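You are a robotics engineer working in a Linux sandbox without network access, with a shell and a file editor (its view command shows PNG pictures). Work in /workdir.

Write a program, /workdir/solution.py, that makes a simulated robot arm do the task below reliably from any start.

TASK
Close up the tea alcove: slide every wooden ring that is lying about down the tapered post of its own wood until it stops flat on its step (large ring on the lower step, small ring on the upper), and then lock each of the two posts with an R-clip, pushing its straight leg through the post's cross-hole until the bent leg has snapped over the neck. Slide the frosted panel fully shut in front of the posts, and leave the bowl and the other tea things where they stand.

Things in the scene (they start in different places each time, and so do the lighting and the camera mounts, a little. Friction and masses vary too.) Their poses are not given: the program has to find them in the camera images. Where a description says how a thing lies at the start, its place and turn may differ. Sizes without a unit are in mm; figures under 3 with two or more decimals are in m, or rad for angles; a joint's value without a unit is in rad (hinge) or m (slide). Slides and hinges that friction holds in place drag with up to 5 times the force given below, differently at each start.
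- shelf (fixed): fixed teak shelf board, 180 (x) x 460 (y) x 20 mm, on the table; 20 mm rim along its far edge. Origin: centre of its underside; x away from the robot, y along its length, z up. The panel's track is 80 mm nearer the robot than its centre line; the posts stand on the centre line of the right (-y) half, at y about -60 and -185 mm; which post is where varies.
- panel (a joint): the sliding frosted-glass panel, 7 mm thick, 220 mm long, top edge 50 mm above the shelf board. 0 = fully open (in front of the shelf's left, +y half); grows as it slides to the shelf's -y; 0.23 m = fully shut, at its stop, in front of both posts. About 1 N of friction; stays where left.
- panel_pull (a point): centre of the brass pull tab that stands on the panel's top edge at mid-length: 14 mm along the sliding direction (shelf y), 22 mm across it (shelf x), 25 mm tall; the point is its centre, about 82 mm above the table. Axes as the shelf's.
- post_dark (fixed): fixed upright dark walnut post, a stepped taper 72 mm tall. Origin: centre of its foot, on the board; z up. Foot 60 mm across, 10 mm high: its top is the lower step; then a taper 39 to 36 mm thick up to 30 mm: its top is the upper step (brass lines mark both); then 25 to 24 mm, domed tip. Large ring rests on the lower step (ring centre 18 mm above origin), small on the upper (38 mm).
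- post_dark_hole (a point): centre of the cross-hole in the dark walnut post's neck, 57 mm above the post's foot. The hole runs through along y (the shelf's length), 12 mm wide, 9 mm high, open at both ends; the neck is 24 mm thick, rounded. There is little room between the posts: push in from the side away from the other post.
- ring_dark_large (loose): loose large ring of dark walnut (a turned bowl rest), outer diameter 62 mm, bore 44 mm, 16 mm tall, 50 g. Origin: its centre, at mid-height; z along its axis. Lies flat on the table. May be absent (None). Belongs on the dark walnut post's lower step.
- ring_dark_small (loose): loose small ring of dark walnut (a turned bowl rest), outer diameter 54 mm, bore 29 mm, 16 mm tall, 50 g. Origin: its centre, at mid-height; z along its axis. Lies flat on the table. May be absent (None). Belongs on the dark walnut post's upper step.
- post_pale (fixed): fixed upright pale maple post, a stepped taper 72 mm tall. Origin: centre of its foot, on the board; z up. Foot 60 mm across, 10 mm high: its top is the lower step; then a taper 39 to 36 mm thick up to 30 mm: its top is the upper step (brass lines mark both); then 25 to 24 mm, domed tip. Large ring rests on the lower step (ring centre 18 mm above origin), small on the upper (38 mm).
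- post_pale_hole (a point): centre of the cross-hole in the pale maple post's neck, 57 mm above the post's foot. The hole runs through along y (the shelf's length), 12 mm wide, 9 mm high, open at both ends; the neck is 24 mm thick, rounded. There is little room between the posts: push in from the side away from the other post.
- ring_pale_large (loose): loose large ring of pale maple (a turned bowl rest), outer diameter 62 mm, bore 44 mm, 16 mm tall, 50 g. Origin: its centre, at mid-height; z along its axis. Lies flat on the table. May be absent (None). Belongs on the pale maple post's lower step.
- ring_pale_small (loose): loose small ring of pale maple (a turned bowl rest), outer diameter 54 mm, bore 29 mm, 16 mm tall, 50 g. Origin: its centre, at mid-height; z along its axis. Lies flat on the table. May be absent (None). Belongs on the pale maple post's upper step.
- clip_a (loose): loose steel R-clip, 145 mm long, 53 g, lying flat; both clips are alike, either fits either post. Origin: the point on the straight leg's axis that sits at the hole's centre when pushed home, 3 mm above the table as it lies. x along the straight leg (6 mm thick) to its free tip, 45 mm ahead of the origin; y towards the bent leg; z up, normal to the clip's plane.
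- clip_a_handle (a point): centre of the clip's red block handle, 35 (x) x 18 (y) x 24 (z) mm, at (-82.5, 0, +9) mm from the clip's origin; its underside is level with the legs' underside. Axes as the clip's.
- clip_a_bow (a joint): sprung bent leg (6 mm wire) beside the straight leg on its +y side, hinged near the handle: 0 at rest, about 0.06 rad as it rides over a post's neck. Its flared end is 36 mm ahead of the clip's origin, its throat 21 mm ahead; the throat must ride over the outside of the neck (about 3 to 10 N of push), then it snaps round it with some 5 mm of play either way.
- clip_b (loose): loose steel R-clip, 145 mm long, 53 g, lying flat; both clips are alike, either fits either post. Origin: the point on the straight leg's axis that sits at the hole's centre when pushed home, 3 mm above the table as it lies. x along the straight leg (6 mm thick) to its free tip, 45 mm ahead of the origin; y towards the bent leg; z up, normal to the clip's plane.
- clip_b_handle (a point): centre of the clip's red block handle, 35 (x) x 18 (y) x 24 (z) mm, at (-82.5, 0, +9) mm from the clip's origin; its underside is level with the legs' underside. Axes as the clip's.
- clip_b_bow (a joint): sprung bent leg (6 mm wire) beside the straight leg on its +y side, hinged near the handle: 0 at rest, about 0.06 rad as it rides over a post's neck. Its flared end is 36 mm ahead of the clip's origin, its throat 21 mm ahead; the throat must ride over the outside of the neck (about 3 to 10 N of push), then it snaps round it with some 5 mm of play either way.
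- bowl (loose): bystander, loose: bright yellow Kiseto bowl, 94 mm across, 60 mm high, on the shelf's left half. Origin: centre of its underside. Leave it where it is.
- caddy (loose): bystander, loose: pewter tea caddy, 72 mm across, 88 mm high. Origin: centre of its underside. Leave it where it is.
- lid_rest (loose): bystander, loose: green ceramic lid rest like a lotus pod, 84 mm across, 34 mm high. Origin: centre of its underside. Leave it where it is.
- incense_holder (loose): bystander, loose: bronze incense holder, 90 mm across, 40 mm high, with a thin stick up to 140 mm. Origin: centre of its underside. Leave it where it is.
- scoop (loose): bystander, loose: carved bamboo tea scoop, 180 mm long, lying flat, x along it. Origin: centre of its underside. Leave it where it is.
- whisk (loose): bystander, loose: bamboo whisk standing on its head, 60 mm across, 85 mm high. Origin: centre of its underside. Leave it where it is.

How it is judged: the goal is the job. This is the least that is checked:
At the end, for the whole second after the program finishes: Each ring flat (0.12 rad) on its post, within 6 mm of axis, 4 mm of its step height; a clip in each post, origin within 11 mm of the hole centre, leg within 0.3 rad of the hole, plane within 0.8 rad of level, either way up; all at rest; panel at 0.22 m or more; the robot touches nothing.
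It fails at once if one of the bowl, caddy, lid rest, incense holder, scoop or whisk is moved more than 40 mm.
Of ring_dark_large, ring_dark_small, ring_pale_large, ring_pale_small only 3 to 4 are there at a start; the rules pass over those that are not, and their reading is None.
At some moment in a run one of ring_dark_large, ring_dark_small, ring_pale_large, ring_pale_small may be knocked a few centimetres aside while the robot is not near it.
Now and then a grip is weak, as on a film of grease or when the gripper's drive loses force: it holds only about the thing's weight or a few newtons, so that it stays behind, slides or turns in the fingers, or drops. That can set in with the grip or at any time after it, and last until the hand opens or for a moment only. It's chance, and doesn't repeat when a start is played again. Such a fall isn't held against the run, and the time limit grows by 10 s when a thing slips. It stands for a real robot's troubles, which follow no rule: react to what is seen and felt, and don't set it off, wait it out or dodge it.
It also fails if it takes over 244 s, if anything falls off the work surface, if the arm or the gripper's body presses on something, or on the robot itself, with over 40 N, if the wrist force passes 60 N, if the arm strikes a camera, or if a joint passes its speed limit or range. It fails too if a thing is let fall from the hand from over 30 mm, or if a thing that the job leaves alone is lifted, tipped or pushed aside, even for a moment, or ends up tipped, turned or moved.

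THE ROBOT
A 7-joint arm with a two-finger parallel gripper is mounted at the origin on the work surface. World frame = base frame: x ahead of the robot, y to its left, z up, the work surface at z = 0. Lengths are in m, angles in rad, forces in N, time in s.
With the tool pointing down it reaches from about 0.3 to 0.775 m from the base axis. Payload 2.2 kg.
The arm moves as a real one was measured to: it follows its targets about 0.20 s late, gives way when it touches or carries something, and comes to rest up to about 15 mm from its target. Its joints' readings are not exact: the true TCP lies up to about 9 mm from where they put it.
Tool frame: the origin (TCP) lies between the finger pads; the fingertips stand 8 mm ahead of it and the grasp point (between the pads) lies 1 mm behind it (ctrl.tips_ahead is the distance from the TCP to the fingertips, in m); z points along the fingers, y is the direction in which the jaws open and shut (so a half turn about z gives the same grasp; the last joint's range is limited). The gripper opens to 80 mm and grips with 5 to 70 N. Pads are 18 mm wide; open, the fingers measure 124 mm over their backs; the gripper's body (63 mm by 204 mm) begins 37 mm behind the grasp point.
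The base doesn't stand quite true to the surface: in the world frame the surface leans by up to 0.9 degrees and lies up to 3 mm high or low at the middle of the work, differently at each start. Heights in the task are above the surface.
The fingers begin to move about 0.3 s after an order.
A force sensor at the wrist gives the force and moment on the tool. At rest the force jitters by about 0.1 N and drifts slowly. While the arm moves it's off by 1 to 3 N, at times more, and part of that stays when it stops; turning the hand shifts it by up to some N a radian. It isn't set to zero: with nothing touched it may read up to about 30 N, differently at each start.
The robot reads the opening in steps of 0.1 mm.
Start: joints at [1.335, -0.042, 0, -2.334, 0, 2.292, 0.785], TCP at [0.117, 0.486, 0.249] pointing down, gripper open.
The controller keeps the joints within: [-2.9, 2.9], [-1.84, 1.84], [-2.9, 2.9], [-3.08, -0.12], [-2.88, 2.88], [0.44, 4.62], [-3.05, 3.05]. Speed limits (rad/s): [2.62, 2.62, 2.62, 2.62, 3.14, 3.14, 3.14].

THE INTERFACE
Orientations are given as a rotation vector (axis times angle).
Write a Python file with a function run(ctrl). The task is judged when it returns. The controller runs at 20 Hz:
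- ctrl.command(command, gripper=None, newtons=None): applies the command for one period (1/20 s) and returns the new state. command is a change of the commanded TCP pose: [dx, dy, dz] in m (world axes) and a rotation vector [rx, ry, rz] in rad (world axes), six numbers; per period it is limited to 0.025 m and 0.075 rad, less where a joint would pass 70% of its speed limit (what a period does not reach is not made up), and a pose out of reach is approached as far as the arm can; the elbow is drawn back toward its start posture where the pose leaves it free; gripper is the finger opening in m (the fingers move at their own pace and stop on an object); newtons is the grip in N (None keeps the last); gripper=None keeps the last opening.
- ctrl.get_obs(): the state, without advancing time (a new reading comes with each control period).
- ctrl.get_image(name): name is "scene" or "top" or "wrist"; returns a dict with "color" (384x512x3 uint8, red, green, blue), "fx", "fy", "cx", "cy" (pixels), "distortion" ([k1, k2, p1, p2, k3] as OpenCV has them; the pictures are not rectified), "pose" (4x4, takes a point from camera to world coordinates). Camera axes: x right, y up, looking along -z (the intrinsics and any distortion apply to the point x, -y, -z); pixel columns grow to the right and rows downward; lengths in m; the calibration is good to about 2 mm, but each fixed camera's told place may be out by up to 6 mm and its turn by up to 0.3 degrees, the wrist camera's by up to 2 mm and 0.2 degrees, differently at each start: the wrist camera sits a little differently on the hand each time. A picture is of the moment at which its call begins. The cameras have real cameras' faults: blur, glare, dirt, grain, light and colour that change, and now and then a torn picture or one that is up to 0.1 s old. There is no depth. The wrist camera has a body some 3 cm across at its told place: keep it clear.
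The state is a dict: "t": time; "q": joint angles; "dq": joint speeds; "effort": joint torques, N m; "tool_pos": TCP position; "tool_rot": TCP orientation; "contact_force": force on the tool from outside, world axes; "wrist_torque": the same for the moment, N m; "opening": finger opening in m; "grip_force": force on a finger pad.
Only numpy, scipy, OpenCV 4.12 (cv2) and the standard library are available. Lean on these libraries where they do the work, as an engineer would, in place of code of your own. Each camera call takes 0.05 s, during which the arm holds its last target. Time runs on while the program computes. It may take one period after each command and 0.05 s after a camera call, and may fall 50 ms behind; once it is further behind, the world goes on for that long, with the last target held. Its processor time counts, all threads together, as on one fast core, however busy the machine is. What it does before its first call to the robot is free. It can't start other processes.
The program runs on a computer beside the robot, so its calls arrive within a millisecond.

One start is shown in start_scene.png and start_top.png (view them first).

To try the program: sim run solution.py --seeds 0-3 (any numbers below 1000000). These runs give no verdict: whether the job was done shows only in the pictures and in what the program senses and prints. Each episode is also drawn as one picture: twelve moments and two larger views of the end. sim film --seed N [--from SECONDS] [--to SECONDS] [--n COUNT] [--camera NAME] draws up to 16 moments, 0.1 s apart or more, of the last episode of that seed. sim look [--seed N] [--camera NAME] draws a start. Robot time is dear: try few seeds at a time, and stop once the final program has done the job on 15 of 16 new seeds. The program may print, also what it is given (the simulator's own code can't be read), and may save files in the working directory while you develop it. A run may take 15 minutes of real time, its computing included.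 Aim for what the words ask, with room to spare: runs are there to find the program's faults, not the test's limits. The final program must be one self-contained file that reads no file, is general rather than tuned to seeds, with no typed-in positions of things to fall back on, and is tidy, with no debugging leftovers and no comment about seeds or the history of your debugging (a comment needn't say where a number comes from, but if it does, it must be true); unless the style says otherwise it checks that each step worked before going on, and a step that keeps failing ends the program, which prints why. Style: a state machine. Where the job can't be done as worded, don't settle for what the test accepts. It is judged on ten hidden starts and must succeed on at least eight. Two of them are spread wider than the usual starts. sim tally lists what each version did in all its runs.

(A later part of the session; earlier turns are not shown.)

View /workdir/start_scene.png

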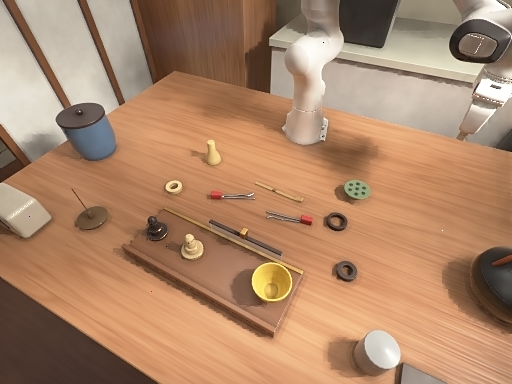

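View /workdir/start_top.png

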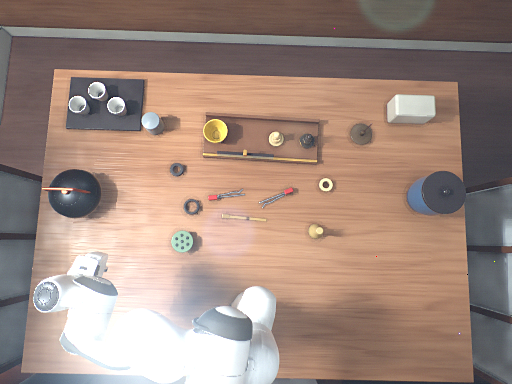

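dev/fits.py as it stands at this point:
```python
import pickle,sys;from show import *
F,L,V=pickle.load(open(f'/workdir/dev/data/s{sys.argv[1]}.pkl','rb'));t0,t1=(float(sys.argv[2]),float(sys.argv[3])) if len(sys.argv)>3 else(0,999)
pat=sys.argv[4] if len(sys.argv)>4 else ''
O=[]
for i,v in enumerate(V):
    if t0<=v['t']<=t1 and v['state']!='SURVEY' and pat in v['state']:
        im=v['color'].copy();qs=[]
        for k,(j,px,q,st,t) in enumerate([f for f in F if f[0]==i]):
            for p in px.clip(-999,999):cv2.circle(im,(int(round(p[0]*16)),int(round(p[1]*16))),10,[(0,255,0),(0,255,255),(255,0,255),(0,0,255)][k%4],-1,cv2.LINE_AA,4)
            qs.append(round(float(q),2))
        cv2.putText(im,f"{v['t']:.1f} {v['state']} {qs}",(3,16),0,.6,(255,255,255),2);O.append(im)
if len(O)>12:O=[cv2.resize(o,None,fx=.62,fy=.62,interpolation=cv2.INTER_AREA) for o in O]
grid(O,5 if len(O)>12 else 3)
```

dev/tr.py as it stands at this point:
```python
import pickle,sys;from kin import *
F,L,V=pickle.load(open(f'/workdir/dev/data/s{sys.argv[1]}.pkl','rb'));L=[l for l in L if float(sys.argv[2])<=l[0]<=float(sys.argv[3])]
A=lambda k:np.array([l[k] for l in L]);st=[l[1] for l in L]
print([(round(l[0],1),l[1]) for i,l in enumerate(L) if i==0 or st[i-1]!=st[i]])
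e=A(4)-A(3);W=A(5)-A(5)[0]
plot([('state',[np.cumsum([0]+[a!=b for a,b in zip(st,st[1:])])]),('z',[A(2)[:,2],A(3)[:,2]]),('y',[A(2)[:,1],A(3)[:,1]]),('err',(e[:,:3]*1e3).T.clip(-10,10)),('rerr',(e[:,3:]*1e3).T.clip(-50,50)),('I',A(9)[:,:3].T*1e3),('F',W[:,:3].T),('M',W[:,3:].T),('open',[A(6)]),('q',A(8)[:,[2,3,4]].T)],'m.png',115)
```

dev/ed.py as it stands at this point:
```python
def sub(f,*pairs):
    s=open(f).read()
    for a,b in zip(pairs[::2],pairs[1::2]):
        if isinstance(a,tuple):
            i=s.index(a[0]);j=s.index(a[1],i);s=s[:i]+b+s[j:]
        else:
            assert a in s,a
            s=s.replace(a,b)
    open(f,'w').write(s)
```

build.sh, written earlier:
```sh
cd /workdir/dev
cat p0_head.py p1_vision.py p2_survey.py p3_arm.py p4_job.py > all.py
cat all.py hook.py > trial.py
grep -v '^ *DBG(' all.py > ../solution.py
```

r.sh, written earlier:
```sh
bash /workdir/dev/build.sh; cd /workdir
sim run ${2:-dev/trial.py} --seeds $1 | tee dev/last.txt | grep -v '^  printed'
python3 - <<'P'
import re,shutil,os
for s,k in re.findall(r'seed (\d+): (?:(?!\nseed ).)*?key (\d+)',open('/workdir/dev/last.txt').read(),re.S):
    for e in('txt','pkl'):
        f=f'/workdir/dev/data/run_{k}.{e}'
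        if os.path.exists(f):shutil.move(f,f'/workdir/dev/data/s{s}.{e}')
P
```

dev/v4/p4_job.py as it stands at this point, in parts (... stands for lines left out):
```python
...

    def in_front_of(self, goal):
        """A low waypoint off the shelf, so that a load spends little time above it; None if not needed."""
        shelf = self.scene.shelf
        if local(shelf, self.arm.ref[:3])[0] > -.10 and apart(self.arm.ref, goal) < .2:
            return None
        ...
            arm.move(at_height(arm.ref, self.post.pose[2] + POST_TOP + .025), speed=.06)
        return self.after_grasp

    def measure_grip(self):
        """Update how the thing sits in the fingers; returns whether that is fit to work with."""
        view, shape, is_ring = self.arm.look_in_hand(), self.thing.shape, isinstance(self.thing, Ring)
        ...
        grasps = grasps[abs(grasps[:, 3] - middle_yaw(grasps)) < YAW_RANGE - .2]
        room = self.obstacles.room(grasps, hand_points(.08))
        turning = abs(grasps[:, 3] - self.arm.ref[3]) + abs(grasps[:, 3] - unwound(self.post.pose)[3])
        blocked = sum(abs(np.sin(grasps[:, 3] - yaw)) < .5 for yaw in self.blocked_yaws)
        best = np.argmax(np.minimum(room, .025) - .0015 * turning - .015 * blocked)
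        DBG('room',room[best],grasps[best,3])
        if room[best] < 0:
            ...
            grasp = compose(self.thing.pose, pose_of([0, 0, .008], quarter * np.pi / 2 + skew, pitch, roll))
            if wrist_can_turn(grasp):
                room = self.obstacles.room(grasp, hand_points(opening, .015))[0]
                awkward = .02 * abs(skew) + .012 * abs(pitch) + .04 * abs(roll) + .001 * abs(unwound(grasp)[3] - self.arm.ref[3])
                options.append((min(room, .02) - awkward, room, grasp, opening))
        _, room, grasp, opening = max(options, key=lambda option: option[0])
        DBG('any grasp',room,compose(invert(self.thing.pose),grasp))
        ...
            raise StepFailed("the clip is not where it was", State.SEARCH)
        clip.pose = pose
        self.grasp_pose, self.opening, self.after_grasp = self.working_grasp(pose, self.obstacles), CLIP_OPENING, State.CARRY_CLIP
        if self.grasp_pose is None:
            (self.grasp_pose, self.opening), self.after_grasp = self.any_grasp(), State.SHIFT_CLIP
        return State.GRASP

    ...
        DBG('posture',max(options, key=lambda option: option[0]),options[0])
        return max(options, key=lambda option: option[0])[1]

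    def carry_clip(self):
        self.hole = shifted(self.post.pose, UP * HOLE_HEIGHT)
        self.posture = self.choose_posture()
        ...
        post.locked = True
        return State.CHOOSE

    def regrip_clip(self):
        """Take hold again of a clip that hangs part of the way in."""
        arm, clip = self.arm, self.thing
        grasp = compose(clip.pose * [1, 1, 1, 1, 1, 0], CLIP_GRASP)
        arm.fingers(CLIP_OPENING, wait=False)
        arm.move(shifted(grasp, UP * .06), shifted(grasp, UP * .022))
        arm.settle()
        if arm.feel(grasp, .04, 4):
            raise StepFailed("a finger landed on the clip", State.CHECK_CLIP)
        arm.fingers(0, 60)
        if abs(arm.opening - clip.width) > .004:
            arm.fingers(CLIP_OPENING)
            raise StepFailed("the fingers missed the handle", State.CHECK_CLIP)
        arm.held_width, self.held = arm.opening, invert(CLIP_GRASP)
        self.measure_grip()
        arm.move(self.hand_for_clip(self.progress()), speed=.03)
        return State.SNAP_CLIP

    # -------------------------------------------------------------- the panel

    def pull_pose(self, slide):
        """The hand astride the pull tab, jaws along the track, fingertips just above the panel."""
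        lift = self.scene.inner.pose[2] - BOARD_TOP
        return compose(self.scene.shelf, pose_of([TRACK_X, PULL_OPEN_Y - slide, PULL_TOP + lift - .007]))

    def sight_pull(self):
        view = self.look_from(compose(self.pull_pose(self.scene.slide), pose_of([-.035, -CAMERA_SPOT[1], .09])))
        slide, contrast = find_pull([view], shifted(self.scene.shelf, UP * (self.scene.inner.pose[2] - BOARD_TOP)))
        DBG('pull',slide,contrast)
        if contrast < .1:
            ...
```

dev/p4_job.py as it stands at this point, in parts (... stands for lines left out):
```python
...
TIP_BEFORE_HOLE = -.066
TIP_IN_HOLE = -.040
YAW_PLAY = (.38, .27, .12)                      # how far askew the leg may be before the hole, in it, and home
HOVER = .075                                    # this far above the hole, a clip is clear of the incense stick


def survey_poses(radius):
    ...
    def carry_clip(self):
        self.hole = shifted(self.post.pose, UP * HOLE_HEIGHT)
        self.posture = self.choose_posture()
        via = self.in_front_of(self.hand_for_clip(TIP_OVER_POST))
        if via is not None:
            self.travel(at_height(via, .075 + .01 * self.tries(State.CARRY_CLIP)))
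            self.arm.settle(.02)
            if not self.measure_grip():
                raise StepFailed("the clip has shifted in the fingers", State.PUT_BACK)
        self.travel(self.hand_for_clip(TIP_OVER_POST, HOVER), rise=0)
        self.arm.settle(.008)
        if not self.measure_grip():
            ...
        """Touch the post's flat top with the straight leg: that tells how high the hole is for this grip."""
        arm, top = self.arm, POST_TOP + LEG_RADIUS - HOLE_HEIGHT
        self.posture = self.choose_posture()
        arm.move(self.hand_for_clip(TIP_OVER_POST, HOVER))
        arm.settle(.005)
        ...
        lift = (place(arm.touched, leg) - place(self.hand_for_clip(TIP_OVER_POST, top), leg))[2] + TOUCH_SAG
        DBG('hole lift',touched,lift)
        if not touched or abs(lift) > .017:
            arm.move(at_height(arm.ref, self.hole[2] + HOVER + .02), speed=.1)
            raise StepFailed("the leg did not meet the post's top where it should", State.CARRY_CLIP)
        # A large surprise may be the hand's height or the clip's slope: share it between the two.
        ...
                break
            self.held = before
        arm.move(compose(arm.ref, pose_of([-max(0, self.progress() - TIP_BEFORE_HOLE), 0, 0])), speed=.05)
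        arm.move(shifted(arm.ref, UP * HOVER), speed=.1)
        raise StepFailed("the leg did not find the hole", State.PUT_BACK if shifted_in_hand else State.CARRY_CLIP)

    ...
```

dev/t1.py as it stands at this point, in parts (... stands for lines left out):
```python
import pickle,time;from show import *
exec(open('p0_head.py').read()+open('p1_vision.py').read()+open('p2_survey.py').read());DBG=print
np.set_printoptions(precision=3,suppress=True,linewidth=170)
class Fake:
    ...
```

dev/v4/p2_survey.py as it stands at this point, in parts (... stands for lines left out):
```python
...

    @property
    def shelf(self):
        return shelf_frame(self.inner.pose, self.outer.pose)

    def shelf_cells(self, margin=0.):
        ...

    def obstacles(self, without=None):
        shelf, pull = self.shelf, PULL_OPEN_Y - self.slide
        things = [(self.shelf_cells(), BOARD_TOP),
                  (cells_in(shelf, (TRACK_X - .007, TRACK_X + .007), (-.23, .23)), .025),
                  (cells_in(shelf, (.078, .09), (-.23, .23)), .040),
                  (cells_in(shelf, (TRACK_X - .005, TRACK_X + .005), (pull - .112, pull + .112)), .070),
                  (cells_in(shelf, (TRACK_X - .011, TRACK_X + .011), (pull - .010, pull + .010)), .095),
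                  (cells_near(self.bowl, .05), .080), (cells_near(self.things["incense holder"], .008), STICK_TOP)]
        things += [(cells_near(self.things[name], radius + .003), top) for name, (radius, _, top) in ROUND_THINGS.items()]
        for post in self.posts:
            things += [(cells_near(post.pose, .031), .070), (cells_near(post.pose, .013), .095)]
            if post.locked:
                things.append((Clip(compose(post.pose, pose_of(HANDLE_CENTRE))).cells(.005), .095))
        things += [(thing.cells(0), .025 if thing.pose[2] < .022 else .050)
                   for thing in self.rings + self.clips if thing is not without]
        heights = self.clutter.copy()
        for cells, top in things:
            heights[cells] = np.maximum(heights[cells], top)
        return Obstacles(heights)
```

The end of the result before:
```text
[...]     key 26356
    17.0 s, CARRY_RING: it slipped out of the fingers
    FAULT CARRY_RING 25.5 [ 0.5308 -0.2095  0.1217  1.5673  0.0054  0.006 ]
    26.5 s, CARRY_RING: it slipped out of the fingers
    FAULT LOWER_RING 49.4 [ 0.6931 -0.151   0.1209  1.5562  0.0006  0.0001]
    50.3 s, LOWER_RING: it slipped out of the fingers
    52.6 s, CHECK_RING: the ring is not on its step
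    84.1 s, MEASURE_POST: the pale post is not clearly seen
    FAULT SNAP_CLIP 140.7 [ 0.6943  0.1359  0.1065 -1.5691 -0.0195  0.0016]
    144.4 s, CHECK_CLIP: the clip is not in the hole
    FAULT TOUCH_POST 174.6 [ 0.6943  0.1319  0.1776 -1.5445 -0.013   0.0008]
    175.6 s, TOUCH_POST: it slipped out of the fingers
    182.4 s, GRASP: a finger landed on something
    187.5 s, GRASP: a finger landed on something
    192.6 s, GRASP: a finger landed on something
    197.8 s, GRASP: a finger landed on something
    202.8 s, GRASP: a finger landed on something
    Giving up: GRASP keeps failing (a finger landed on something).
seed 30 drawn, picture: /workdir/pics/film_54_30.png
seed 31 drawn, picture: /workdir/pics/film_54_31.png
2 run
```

```bash
cd /workdir/dev; sed -n '/FAULT SNAP/,$p' data/s30.txt; echo; sed -n '/FAULT SNAP/,$p' data/s31.txt; python3 fits.py 30 105 135; cp ../m.png ../m1.png; python3 fits.py 31 140 190; cp ../m.png ../m2.png; python3 tr.py 30 106 126
```

View /workdir/m1.png

View /workdir/m2.png

View /workdir/m.png

```text
!! FAULT SNAP_CLIP 107.1 [ 0.6748  0.081   0.0984 -1.5876 -0.003   0.0007]
snap 0.0011
STATE CHECK_CLIP 109.3
check clip [-0.0283  0.0031 -0.0022] [-0.0012 -0.1493 -0.5639] 0.6606
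!! 110.7 s, CHECK_CLIP: the clip is 28 mm short of home
STATE REGRIP_CLIP 110.7
!! 114.2 s, REGRIP_CLIP: the fingers missed the handle
STATE CHECK_CLIP 114.2
check clip [-0.029   0.0029 -0.0023] [ 0.0051 -0.1464 -0.6021] 0.6633
!! 115.9 s, CHECK_CLIP: the clip is 29 mm short of home
STATE REGRIP_CLIP 115.9
!! 119.7 s, REGRIP_CLIP: the fingers missed the handle
STATE CHECK_CLIP 119.7
check clip [-0.0311  0.0029 -0.0036] [ 0.003  -0.1651 -0.637 ] 0.7028
!! 121.4 s, CHECK_CLIP: the clip is 31 mm short of home
STATE REGRIP_CLIP 121.4
grip [-0.0076 -0.0034 -0.0091 -0.0587  0.0011  0.    ] 0.4006
grip far [-0.009  -0.0054 -0.0048 -0.0568  0.1498 -0.0001] 0.5012
!! 124.6 s, REGRIP_CLIP: it slipped out of the fingers
STATE RECOVER 124.6
STATE CHECK_CLIP 124.6
check clip [-0.022   0.0017 -0.0033] [-0.0305 -0.1522 -0.4906] 0.4578
!! 127.1 s, CHECK_CLIP: the clip is 22 mm short of home
STATE REGRIP_CLIP 127.1
!! 130.8 s, REGRIP_CLIP: the fingers missed the handle
STATE CHECK_CLIP 130.8
check clip [-0.029   0.0034  0.0031] [ 0.0002 -0.1677 -0.7515] 0.6559
!! 132.6 s, CHECK_CLIP: the clip is 29 mm short of home
!! Giving up: CHECK_CLIP keeps failing (the clip is 29 mm short of home).

!! FAULT SNAP_CLIP 140.7 [ 0.6943  0.1359  0.1065 -1.5691 -0.0195  0.0016]
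snap 0.0009
STATE CHECK_CLIP 143.0
check clip [ 0.0166 -0.0102  0.0023] [ 0.4884 -0.1607 -0.5983] 0.087
!! 144.4 s, CHECK_CLIP: the clip is not in the hole
STATE SEARCH 144.4
clips [0.21, 0.2]
clips [0.79, 0.3]
search 0.4107 [ 0.7025  0.17    0.032  -1.68    0.      0.    ]
STATE SIGHT_CLIP 146.3
clip [ 0.6897  0.1735  0.0443 -1.6709 -0.0004  0.0004] [-0.0128  0.0035  0.0123  0.0091 -0.0004  0.0004] 0.8296
any grasp 0.007 [-0.     0.     0.008  0.     0.     0.   ]
STATE GRASP 148.4
higher True -0.0005 0.012
grasped 0.0175 [ 0.0001 -0.0003 -0.0074 -0.0005  0.0002  0.0004]
STATE SHIFT_CLIP 152.9
shift [-0.18  0.    0.   -0.9   0.    0.  ]
STATE SIGHT_CLIP 160.6
clip [ 0.518   0.1732  0.0187 -2.5935  0.0021 -0.0005] [ 0.0084 -0.0002  0.0067 -0.0227  0.0021 -0.0005] 0.8491
STATE GRASP 162.2
higher True 0.0007 0.0132
grasped 0.0175 [-0.006  -0.0003 -0.0084 -0.0001  0.0004 -0.0006]
STATE CARRY_CLIP 166.5
posture 0.5039 [0. 0. 0.] (0.0, 0.5038584570286926, array([0., 0., 0.])) [ 0.4819 -0.048  -0.02  ]
grip [-0.0036  0.0001 -0.0091 -0.0167  0.0084  0.0003] 0.787
grip [-0.0039 -0.0001 -0.0095 -0.0198  0.014   0.0002] 0.7483
STATE TOUCH_POST 173.8
posture 0.5039 [0. 0. 0.] (0.0, 0.5038584570286925, array([0., 0., 0.])) [ 0.4819 -0.048  -0.02  ]
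!! FAULT TOUCH_POST 174.6 [ 0.6943  0.1319  0.1776 -1.5445 -0.013   0.0008]
!! 175.6 s, TOUCH_POST: it slipped out of the fingers
STATE RECOVER 175.6
STATE SEARCH 175.7
clips [0.7, 0.26]
clips [0.78, 0.17]
search 0.4047 [ 0.7625  0.1575  0.032  -1.68    0.      0.    ]
STATE SIGHT_CLIP 177.5
clip [ 0.757   0.1573  0.0428 -1.6502  0.0013  0.005 ] [-0.0055 -0.0002  0.0108  0.0298  0.0013  0.005 ] 0.8269
any grasp 0.0029 [-0.    -0.     0.008  0.     0.    -0.   ]
STATE GRASP 179.8
higher True 0.0222 0.012
!! 182.4 s, GRASP: a finger landed on something
STATE SIGHT_CLIP 182.4
clip [ 0.7574  0.1569  0.0448 -1.6514  0.0041  0.0111] [ 0.0004 -0.0004  0.002  -0.0011  0.0028  0.0061] 0.8651
any grasp 0.005 [ 0.     0.     0.008  0.     0.    -0.   ]
STATE GRASP 184.3
higher True 0.02 0.0121
!! 187.5 s, GRASP: a finger landed on something
STATE SIGHT_CLIP 187.5
clip [ 0.7574  0.1569  0.0446 -1.6519  0.0075  0.0175] [-0.     -0.     -0.0002 -0.0005  0.0034  0.0064] 0.8649
any grasp 0.0049 [ 0.    -0.     0.008 -0.     0.     0.   ]
STATE GRASP 189.4
higher True 0.0202 0.0123
!! 192.6 s, GRASP: a finger landed on something
STATE SIGHT_CLIP 192.6
clip [ 0.7573  0.1568  0.045  -1.6523  0.01    0.0231] [-0.0002 -0.0001  0.0004 -0.0004  0.0025  0.0056] 0.8741
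any grasp 0.0054 [-0.    -0.     0.008 -0.     0.    -0.   ]
STATE GRASP 194.7
higher True 0.0198 0.0124
!! 197.8 s, GRASP: a finger landed on something
STATE SIGHT_CLIP 197.8
clip [ 0.7573  0.1566  0.0455 -1.6511  0.0127  0.03  ] [ 0.     -0.0002  0.0004  0.0012  0.0027  0.0069] 0.8734
any grasp 0.006 [-0.     0.     0.008  0.     0.    -0.   ]
STATE GRASP 199.8
higher True 0.0194 0.0125
!! 202.8 s, GRASP: a finger landed on something
!! Giving up: GRASP keeps failing (a finger landed on something).
[(106.0, 'THREAD_CLIP'), (107.1, 'SNAP_CLIP'), (109.4, 'CHECK_CLIP'), (110.9, 'REGRIP_CLIP'), (114.2, 'CHECK_CLIP'), (116.1, 'REGRIP_CLIP'), (119.7, 'CHECK_CLIP'), (121.5, 'REGRIP_CLIP'), (124.7, 'CHECK_CLIP')]
```

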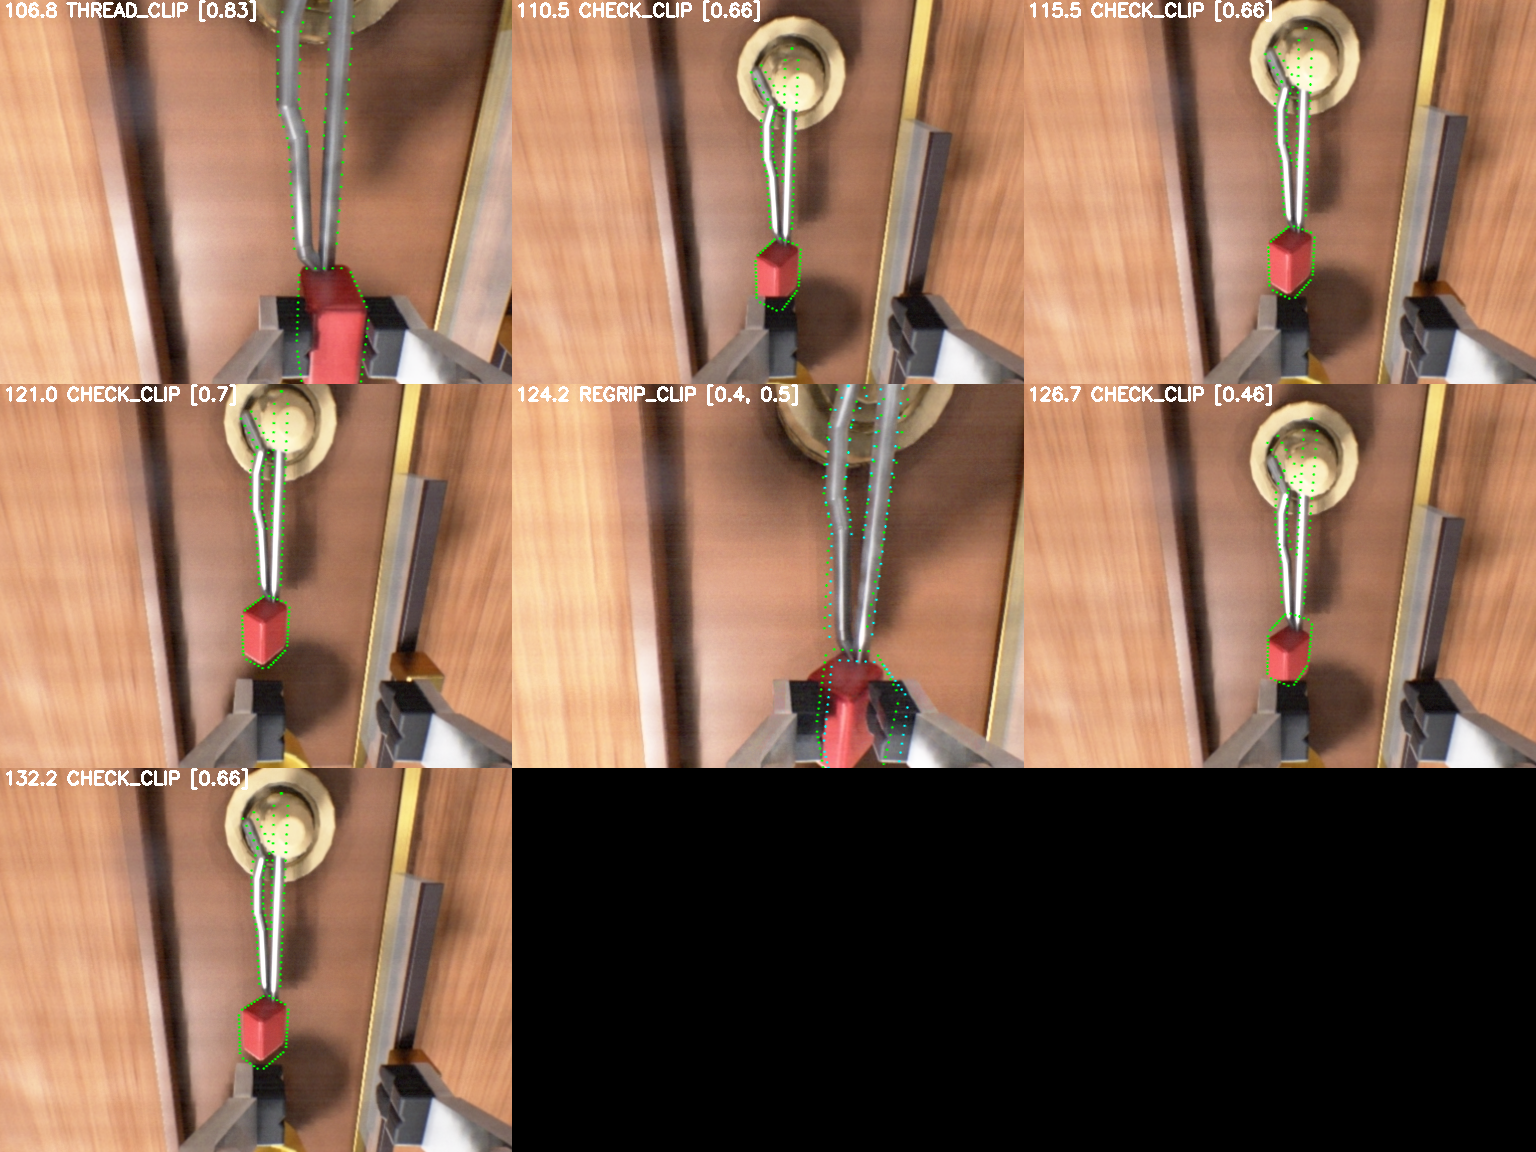

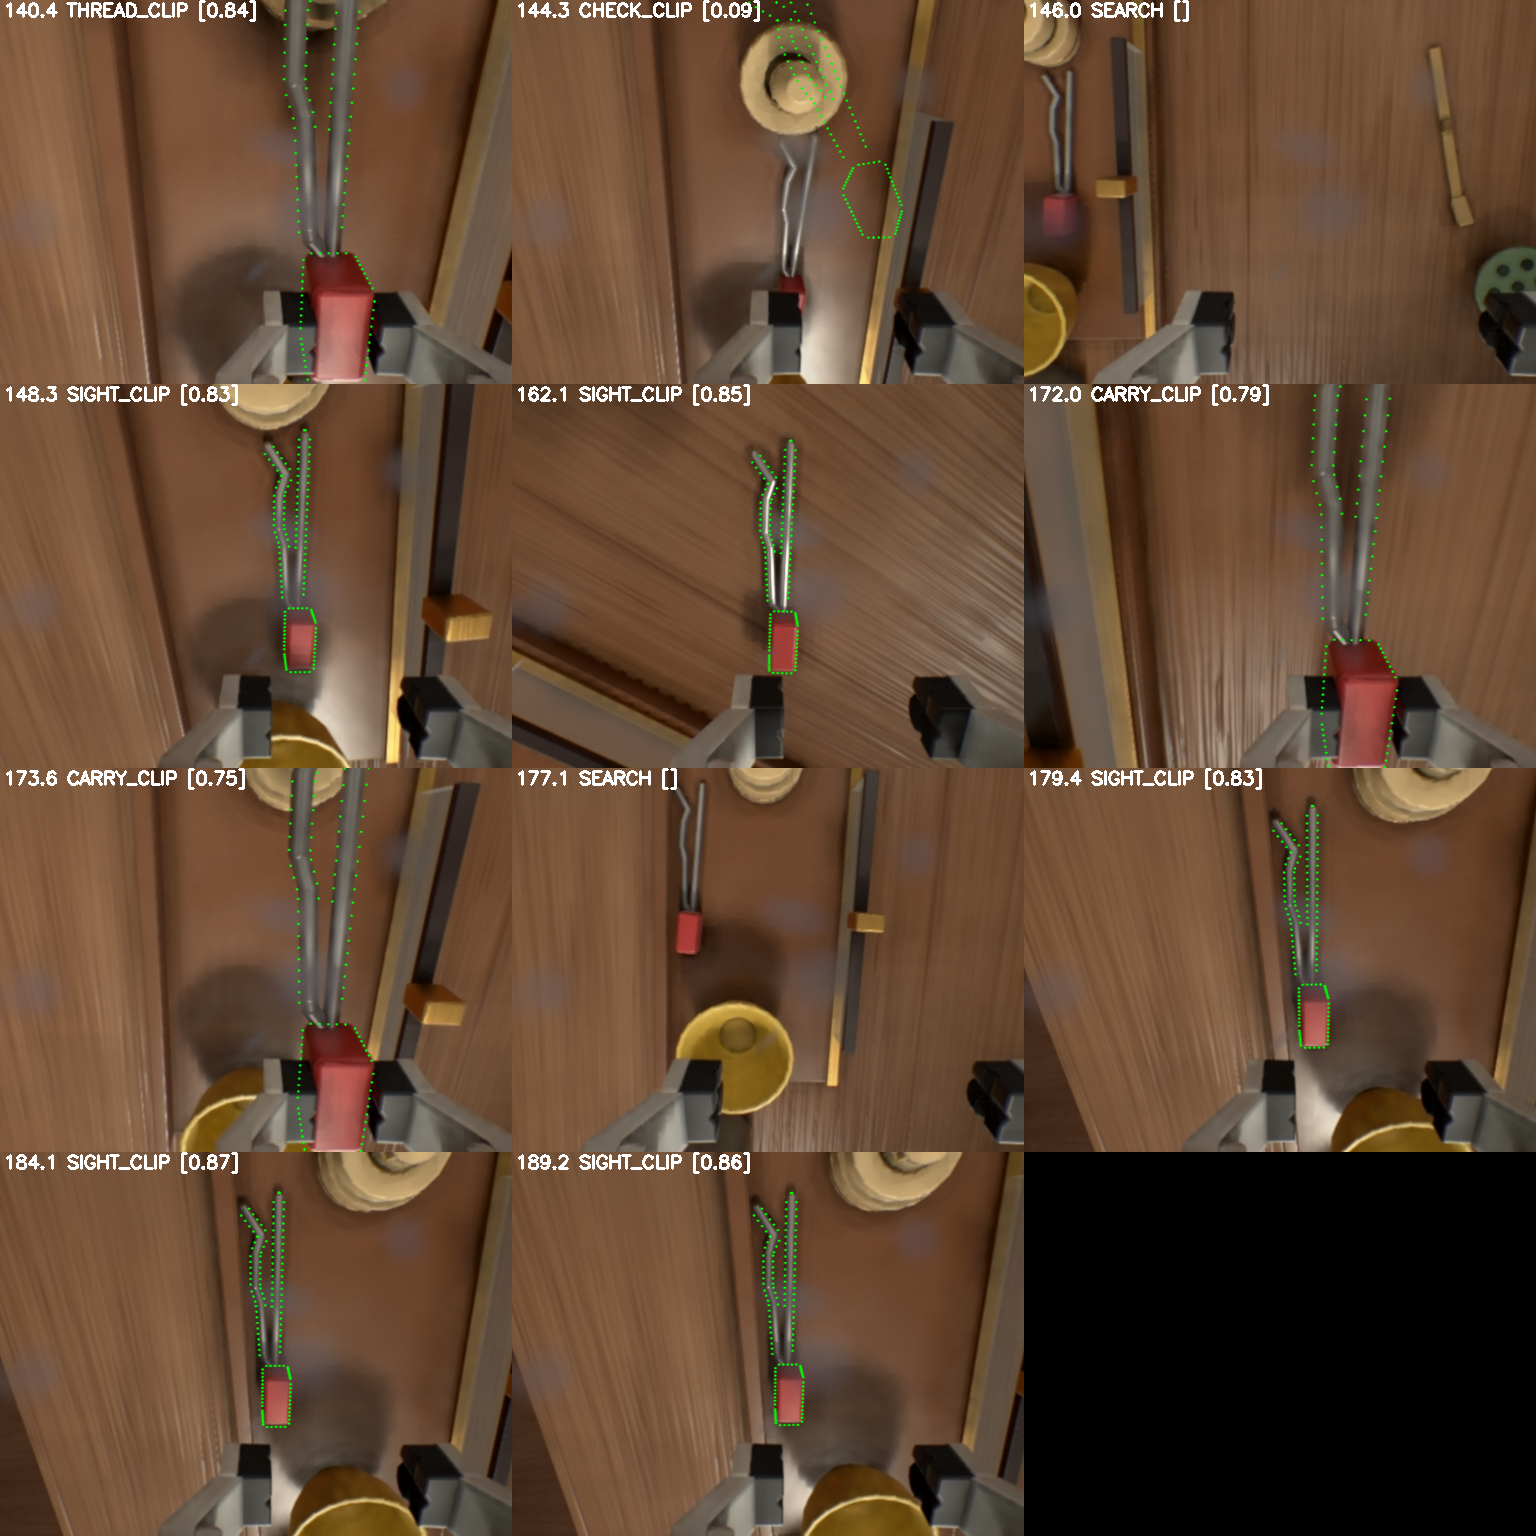

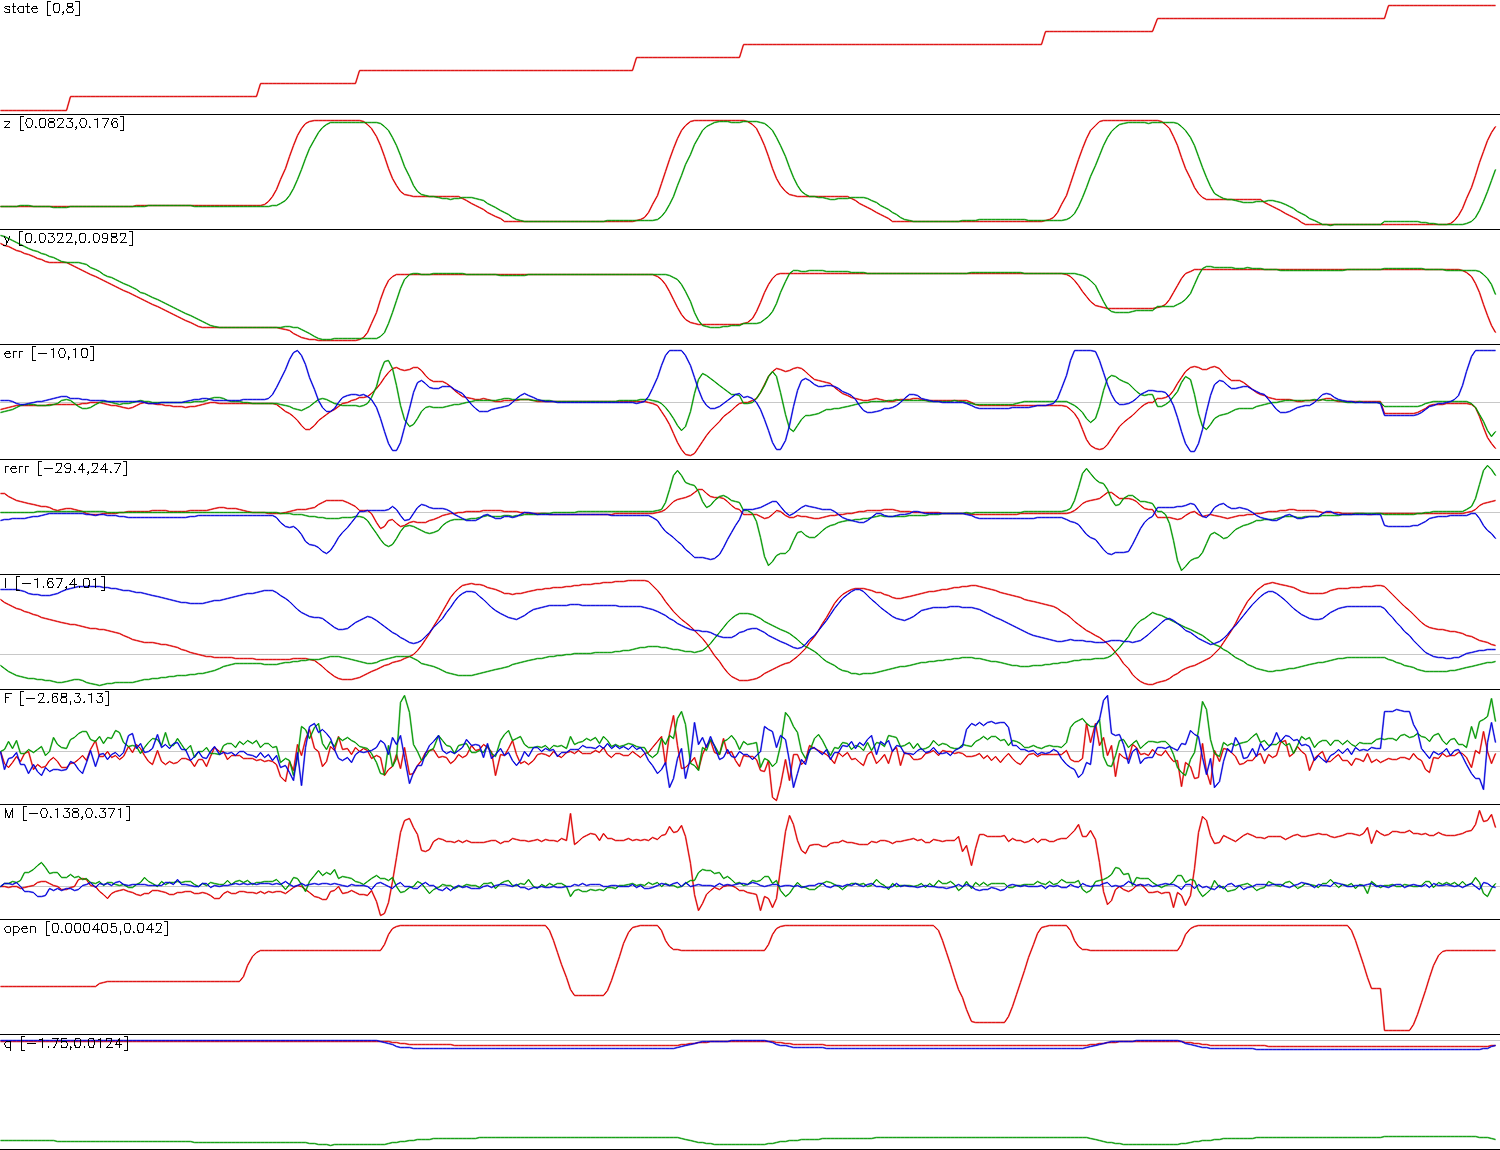

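```bash
cd /workdir/dev; grep -h "^post" data/s30.txt data/s31.txt; python3 - <<'P'
from ed import sub
sub('p4_job.py',
('    def regrip_clip','    # -------------------------------------------------------------- the panel'),'''    def regrip_clip(self):
        """Take hold again of a clip that hangs part of the way in, as it hangs, and push it home."""
        arm, clip = self.arm, self.thing
        grasp = unwound(shifted(clip.pose * [1, 1, 1, 1, 0, 0], -UP * .002))
        stroke = turn(clip.pose)[:, 0] * (.002 - self.progress(clip.pose))
        if self.obstacles.room([grasp, shifted(grasp, stroke)], hand_points(CLIP_OPENING)).min() < 0:
            raise StepFailed("there is no room for the hand at the clip", State.CHECK_CLIP)
        arm.fingers(CLIP_OPENING, wait=False)
        arm.move(shifted(grasp, UP * .08), shifted(grasp, UP * .03))
        arm.settle()
        if arm.feel(grasp, .04, 4):
            raise StepFailed("a finger landed on the clip", State.CHECK_CLIP)
        arm.fingers(0, 60)
        if arm.opening < clip.width - .004:
            raise StepFailed("the fingers missed the handle", State.CHECK_CLIP)
        arm.feel(shifted(arm.ref, stroke), .025, 22, give=.002)
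        arm.fingers(CLIP_OPENING)
        return State.CHECK_CLIP

''',
"""                awkward = .02 * abs(skew) + .012 * abs(pitch) + .04 * abs(roll) + .001 * abs(unwound(grasp)[3] - self.arm.ref[3])
""","""                awkward = (.02 * abs(skew) + .012 * abs(pitch) + .04 * abs(roll) + .015 * self.times_blocked(grasp[3])
                           + .001 * abs(unwound(grasp)[3] - self.arm.ref[3]))
""",
"""        blocked = sum(abs(np.sin(grasps[:, 3] - yaw)) < .5 for yaw in self.blocked_yaws)
        best = np.argmax(np.minimum(room, .025) - .0015 * turning - .015 * blocked)""",
"""        best = np.argmax(np.minimum(room, .025) - .0015 * turning - .015 * self.times_blocked(grasps[:, 3]))""",
"    def measure_grip(self):",'''    def times_blocked(self, yaw):
        return sum(abs(np.sin(yaw - blocked)) < .5 for blocked in self.blocked_yaws)

    def measure_grip(self):''',
"        if self.grasp_pose is None:\n","        if self.grasp_pose is None or self.times_blocked(self.grasp_pose[3]) > 1:\n",
"HOVER = .075                                    # this far above the hole, a clip is clear of the incense stick\n","",
"    def carry_clip(self):",'''    def hover(self):
        """Where the clip waits above the post: over the incense stick's top, if that is near."""
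        low = self.hand_for_clip(TIP_OVER_POST, .042)
        return shifted(low, UP * .033) if apart(low, self.scene.things["incense holder"]) < .14 else low

    def carry_clip(self):''',
"self.in_front_of(self.hand_for_clip(TIP_OVER_POST))","self.in_front_of(self.hover())",
"self.hand_for_clip(TIP_OVER_POST, HOVER)","self.hover()",
"at_height(arm.ref, self.hole[2] + HOVER + .02)","at_height(arm.ref, self.hover()[2])",
"shifted(arm.ref, UP * HOVER)","at_height(arm.ref, self.hover()[2])",
"lift = self.scene.inner.pose[2] - BOARD_TOP\n        return compose(self.scene.shelf, pose_of([TRACK_X, PULL_OPEN_Y - slide, PULL_TOP + lift - .007]))",
"return compose(self.scene.shelf, pose_of([TRACK_X, PULL_OPEN_Y - slide, PULL_TOP - .007]))",
"shifted(self.scene.shelf, UP * (self.scene.inner.pose[2] - BOARD_TOP))","self.scene.shelf",
)
sub('p2_survey.py',
"        return shelf_frame(self.inner.pose, self.outer.pose)","        return at_height(shelf_frame(self.inner.pose, self.outer.pose), self.inner.pose[2] - BOARD_TOP)",
('        things = [(self.shelf_cells(), BOARD_TOP),','        heights = self.clutter.copy()'),'''        things = [(self.shelf_cells(), BOARD_TOP),
                  (cells_in(shelf, (TRACK_X - .007, TRACK_X + .007), (-.23, .23)), .025),
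                  (cells_in(shelf, (.078, .09), (-.23, .23)), .040),
                  (cells_in(shelf, (TRACK_X - .005, TRACK_X + .005), (pull - .112, pull + .112)), .070),
                  (cells_in(shelf, (TRACK_X - .011, TRACK_X + .011), (pull - .010, pull + .010)), .095),
                  (cells_near(self.bowl, .05), .080), (cells_near(self.things["incense holder"], .008), STICK_TOP)]
        for post in self.posts:
            things += [(cells_near(post.pose, .031), .070), (cells_near(post.pose, .013), .095)]
            if post.locked:
                things.append((Clip(compose(post.pose, pose_of(HANDLE_CENTRE))).cells(.005), .095))
        things = [(cells, top + shelf[2]) for cells, top in things]
        things += [(cells_near(self.things[name], radius + .003), top)
                   for name, (radius, _, top) in ROUND_THINGS.items()]
        things += [(thing.cells(0), .025 if thing.pose[2] < .022 else .050)
                   for thing in self.rings + self.clips if thing is not without]
''')
P
grep -n "shelf" p4_job.py
bash build.sh
(cat trial.py inj.py; echo "PLANS=[[('SNAP_CLIP',1,after(.3),4,.001),('CARRY_CLIP',2,near(.22),.5,.006),('SNAP_CLIP',2,after(.3),4,.001)]]") > f1.py
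bash r.sh 30,32 dev/f1.py
```

```text
post dark [ 0.6744 -0.1619  0.024 ] [-0.0006  0.0031  0.004 ] 0.441
post pale [ 0.6748 -0.0328  0.026 ] [-0.0027  0.0047  0.006 ] 0.385
posture 0.3866 [0. 0. 0.] (0.0, 0.38655610918473493, array([0., 0., 0.])) [ 0.3646  0.0338 -0.02  ]
posture 0.3866 [0. 0. 0.] (0.0, 0.38655610918473526, array([0., 0., 0.])) [ 0.3646  0.0338 -0.02  ]
post dark [ 0.6956 -0.1102  0.0262] [-0.0044  0.0073  0.0062] 0.5736
post pale [0.6947 0.0145 0.0291] [-0.0078  0.002   0.0091] 0.3628
post pale [0.6947 0.0147 0.0293] [-0.0078  0.0022  0.0093] 0.4239
posture 0.5039 [0. 0. 0.] (0.0, 0.5038584570286927, array([0., 0., 0.])) [ 0.4819 -0.048  -0.02  ]
posture 0.5039 [0. 0. 0.] (0.0, 0.503858457028693, array([0., 0., 0.])) [ 0.4819 -0.048  -0.02  ]
posture 0.5039 [0. 0. 0.] (0.0, 0.5038584570286926, array([0., 0., 0.])) [ 0.4819 -0.048  -0.02  ]
posture 0.5039 [0. 0. 0.] (0.0, 0.5038584570286925, array([0., 0., 0.])) [ 0.4819 -0.048  -0.02  ]
106:        """A low waypoint off the shelf, so that a load spends little time above it; None if not needed."""
107:        shelf = self.scene.shelf
108:        if local(shelf, self.arm.ref[:3])[0] > -.10 and apart(self.arm.ref, goal) < .2:
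110:        return pose_of(place(shelf, [-.17, local(shelf, goal[:3])[1], 0]), goal[3])
168:            yaw = scene.shelf[3]
294:        shelf, is_ring = scene.shelf_cells(), isinstance(thing, Ring)
304:            for z, where in ((0., allowed & ~shelf), (BOARD_TOP, allowed & shelf)):
653:        return compose(self.scene.shelf, pose_of([TRACK_X, PULL_OPEN_Y - slide, PULL_TOP - .007]))
657:        slide, contrast = find_pull([view], self.scene.shelf)
678:        scene.slide = PULL_OPEN_Y - local(scene.shelf, arm.pose[:3])[1] - lead
seed 30: ran (142.12 s, 4.47 s of it while the program computed)
  peaks (forces smoothed over 0.04 s; joint_speed as a share of its limit): {'wrist_N': 13.12, 'joint_speed': 0.56}
    key 24758
    30.6 s, CARRY_RING: it slipped out of the fingers
    50.1 s, MEASURE_POST: the pale post is not clearly seen
    FAULT SNAP_CLIP 84.2 [ 0.6751  0.0818  0.0985 -1.5889 -0.0041  0.0015]
    87.8 s, CHECK_CLIP: the clip is 24 mm short of home
    FAULT CARRY_CLIP 103.9 [ 0.4804 -0.2576  0.0724  1.4413 -0.0063  0.022 ]
    105.0 s, CARRY_CLIP: it slipped out of the fingers
    FAULT SNAP_CLIP 124.4 [ 0.6763 -0.2816  0.1017  1.5815 -0.0171  0.0013]
    Done after 140.8 s: rings seated, posts locked, panel shut.
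seed 32: ran (157.12 s, 5.07 s of it while the program computed)
  peaks (forces smoothed over 0.04 s; joint_speed as a share of its limit): {'wrist_N': 14.36, 'joint_speed': 0.63}
    key 25232
    50.4 s, CARRY_RING: it slipped out of the fingers
    FAULT SNAP_CLIP 90.3 [ 0.637   0.1567  0.1037 -1.5832 -0.0089 -0.0014]
    93.8 s, CHECK_CLIP: the clip is 24 mm short of home
    FAULT CARRY_CLIP 121.9 [0.435  0.0182 0.1346 0.2009 0.0128 0.0128]
    122.8 s, CARRY_CLIP: it slipped out of the fingers
    FAULT SNAP_CLIP 140.6 [ 0.6235 -0.2038  0.0978  1.5265  0.0035  0.0032]
    Done after 155.8 s: rings seated, posts locked, panel shut.
seed 30 drawn, picture: /workdir/pics/film_56_30.png
seed 32 drawn, picture: /workdir/pics/film_56_32.png
2 run
```

View /workdir/pics/film_56_32.png

```bash
cd /workdir/dev; sim --help; grep -h -E "check clip|seated|lowered|lift|pull|panel" data/s30.txt data/s32.txt; grep -B8 -A14 "slipped" data/s30.txt | head -40; awk 'length>120{print FILENAME":"FNR": "length}' ../solution.py; python3 -m pyflakes ../solution.py
```

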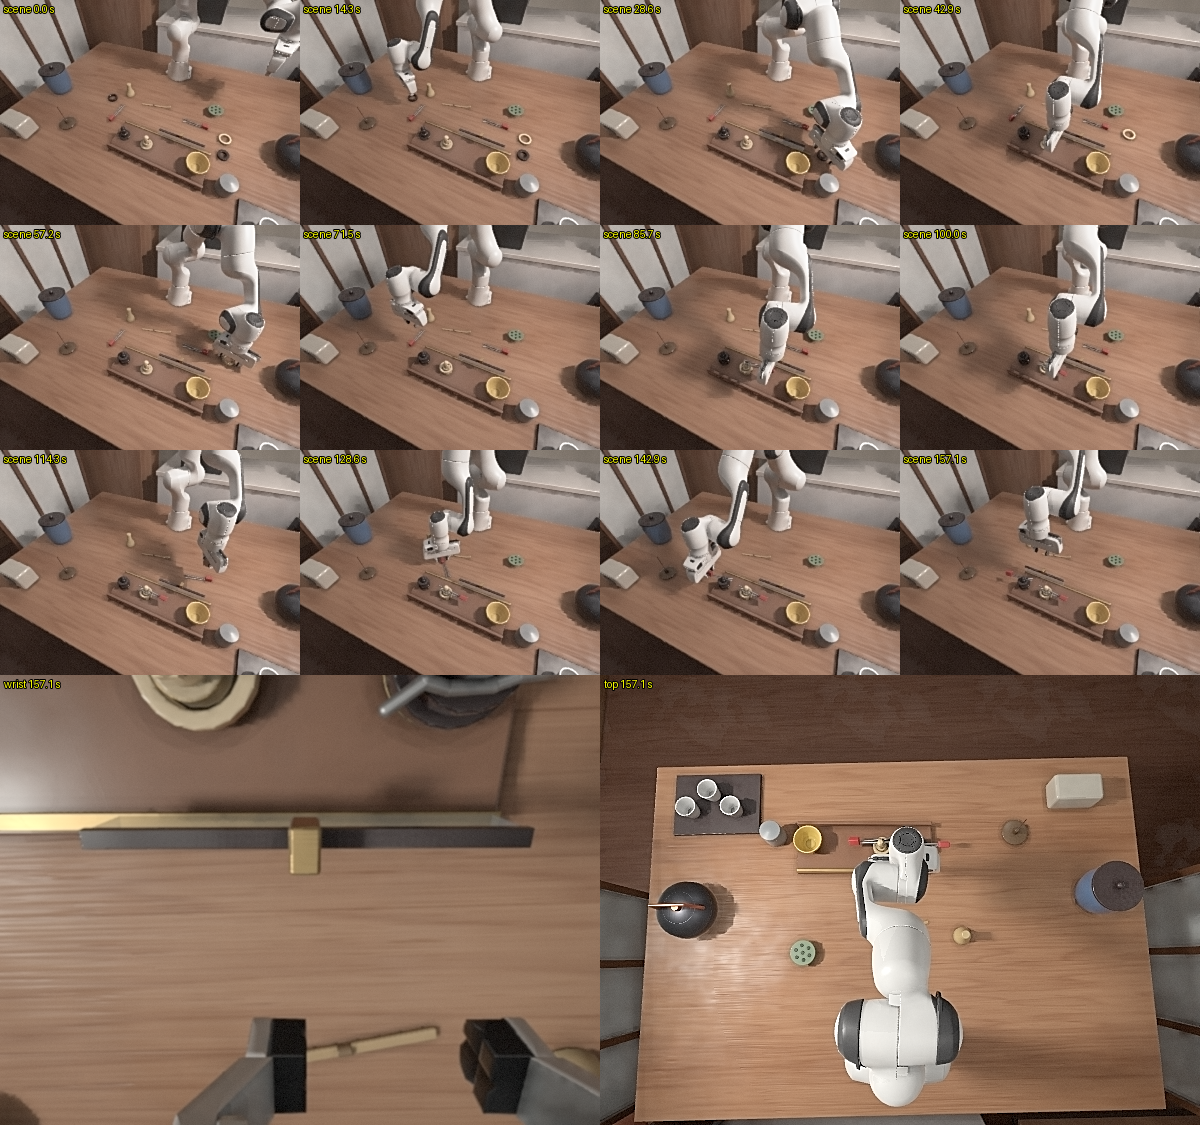

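```text
usage: sim [-h] {run,look,film,tally} ...

positional arguments:
  {run,look,film,tally}

options:
  -h, --help            show this help message and exit
lowered False 0.0001 [-0.0013  0.0003]
seated 0.7064 0.4688 [-0.0043  0.0015  0.0098  0.     -0.0021  0.1639]
lowered True 0.0018 [-0.0005  0.0005]
seated 0.6491 0.6164 [-0.      0.0031  0.006   0.     -0.1297  0.018 ]
lowered False -0.0001 [-0.0013 -0.0002]
seated 0.8351 0.6362 [ 0.0003 -0.0067  0.0072  0.     -0.1036 -0.0503]
hole lift True -0.0019
check clip [-0.024   0.0038  0.0015] [-0.0346 -0.1685 -0.306 ] 0.5621
check clip [0.0001 0.0022 0.0014] [-0.0513 -0.1624 -0.3757] 0.5582
hole lift True 0.0037
check clip [-0.0025  0.0025  0.0006] [ 0.075  -0.1582 -0.3912] 0.679
pull 0.037 0.4
panel True 0.23
pull 0.231 0.397
!! Done after 140.8 s: rings seated, posts locked, panel shut.
lowered False 0.0001 [-0.0013  0.    ]
seated 0.8123 0.591 [-0.004  -0.0004  0.0088  0.      0.0466  0.1897]
lowered True 0.0012 [-0.0002  0.0003]
seated 0.7417 0.471 [-0.0008  0.0059  0.0095  0.     -0.0533 -0.0579]
lowered False 0.0001 [-0.0018  0.0001]
seated 0.8743 0.8884 [ 0.0015 -0.0034 -0.0006  0.     -0.0229  0.0499]
hole lift True 0.0023
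check clip [-0.0241  0.003  -0.0003] [-0.0294 -0.1576 -0.4429] 0.4882
check clip [-0.0063  0.0038  0.001 ] [-0.0073 -0.1894 -0.4343] 0.7224
hole lift True -0.0014
check clip [-0.002   0.0028  0.0008] [ 0.065  -0.1599 -0.4295] 0.8177
pull 0.031 0.3985
panel True 0.2303
pull 0.231 0.3863
!! Done after 155.8 s: rings seated, posts locked, panel shut.
STATE SIGHT_RING 23.4
room 0.014 1.4
ring dark small [ 0.5565  0.3069 -0.0054] [-0.006  -0.0031 -0.0054] 0.8125
room 0.0196 3.0
STATE GRASP 25.7
higher True 0.0078 0.004
grasped 0.0537 [ 0.0002  0.0002 -0.011  -3.0001  0.0004 -0.0002]
STATE CARRY_RING 30.2
!! 30.6 s, CARRY_RING: it slipped out of the fingers
STATE RECOVER 30.6
STATE SEARCH 30.9
search 0.3203 [0.5625 0.3    0.     0.     0.     0.    ]
STATE SIGHT_RING 33.1
room 0.015 3.0
ring dark small [ 0.5596  0.3062 -0.0035] [-0.0029  0.0062 -0.0035] 0.832
room 0.0175 3.0
STATE GRASP 35.1
higher True 0.0061 0.004
grasped 0.0522 [ 0.0006  0.0005 -0.0114 -2.9996  0.0021 -0.0007]
STATE CARRY_RING 38.6
grip [ 0.005   0.0005 -0.0136  0.      0.0046 -0.0003] 0.7037
STATE LOWER_RING 41.7
lowered True 0.0018 [-0.0005  0.0005]
--
STATE GRASP 98.9
higher True 0.0029 0.013
grasped 0.0175 [-0.006   0.0007 -0.0087 -0.0013 -0.0006 -0.0001]
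STATE CARRY_CLIP 103.1
posture 0.0614 [0. 0. 0.] (0.0, 0.06141802767009712, array([0., 0., 0.])) [-0.2355 -0.0339 -0.02  ]
!! FAULT CARRY_CLIP 103.9 [ 0.4804 -0.2576  0.0724  1.4413 -0.0063  0.022 ]
grip [-0.0036  0.0009 -0.0091  0.0109  0.0039  0.0002] 0.6733
grip far [-0.0065  0.0002 -0.0121  0.0113  0.0087 -0.0004] 0.6929
!! 105.0 s, CARRY_CLIP: it slipped out of the fingers
STATE RECOVER 105.0
STATE SEARCH 105.1
clips [0.92, 0.25]
clips [0.25, 0.15]
search 0.5392 [ 0.505  -0.2875  0.012   1.62    0.      0.    ]
STATE SIGHT_CLIP 107.7
clip [ 0.5087 -0.2824  0.0143  1.6431  0.0006  0.0003] [0.0037 0.0051 0.0023 0.0231 0.0006 0.0003] 0.9101
../solution.py:856: 121
../solution.py:1061: 130
../solution.py:1072: 124
../solution.py:1144: 124
../solution.py:1182: 121
../solution.py:1249: 133
../solution.py:1250: 122
../solution.py:1304: 128
../solution.py:1306: 131
../solution.py:1308: 121
../solution.py:1358: 122
../solution.py:1361: 144
../solution.py:1362: 140
../solution.py:1367: 130
```

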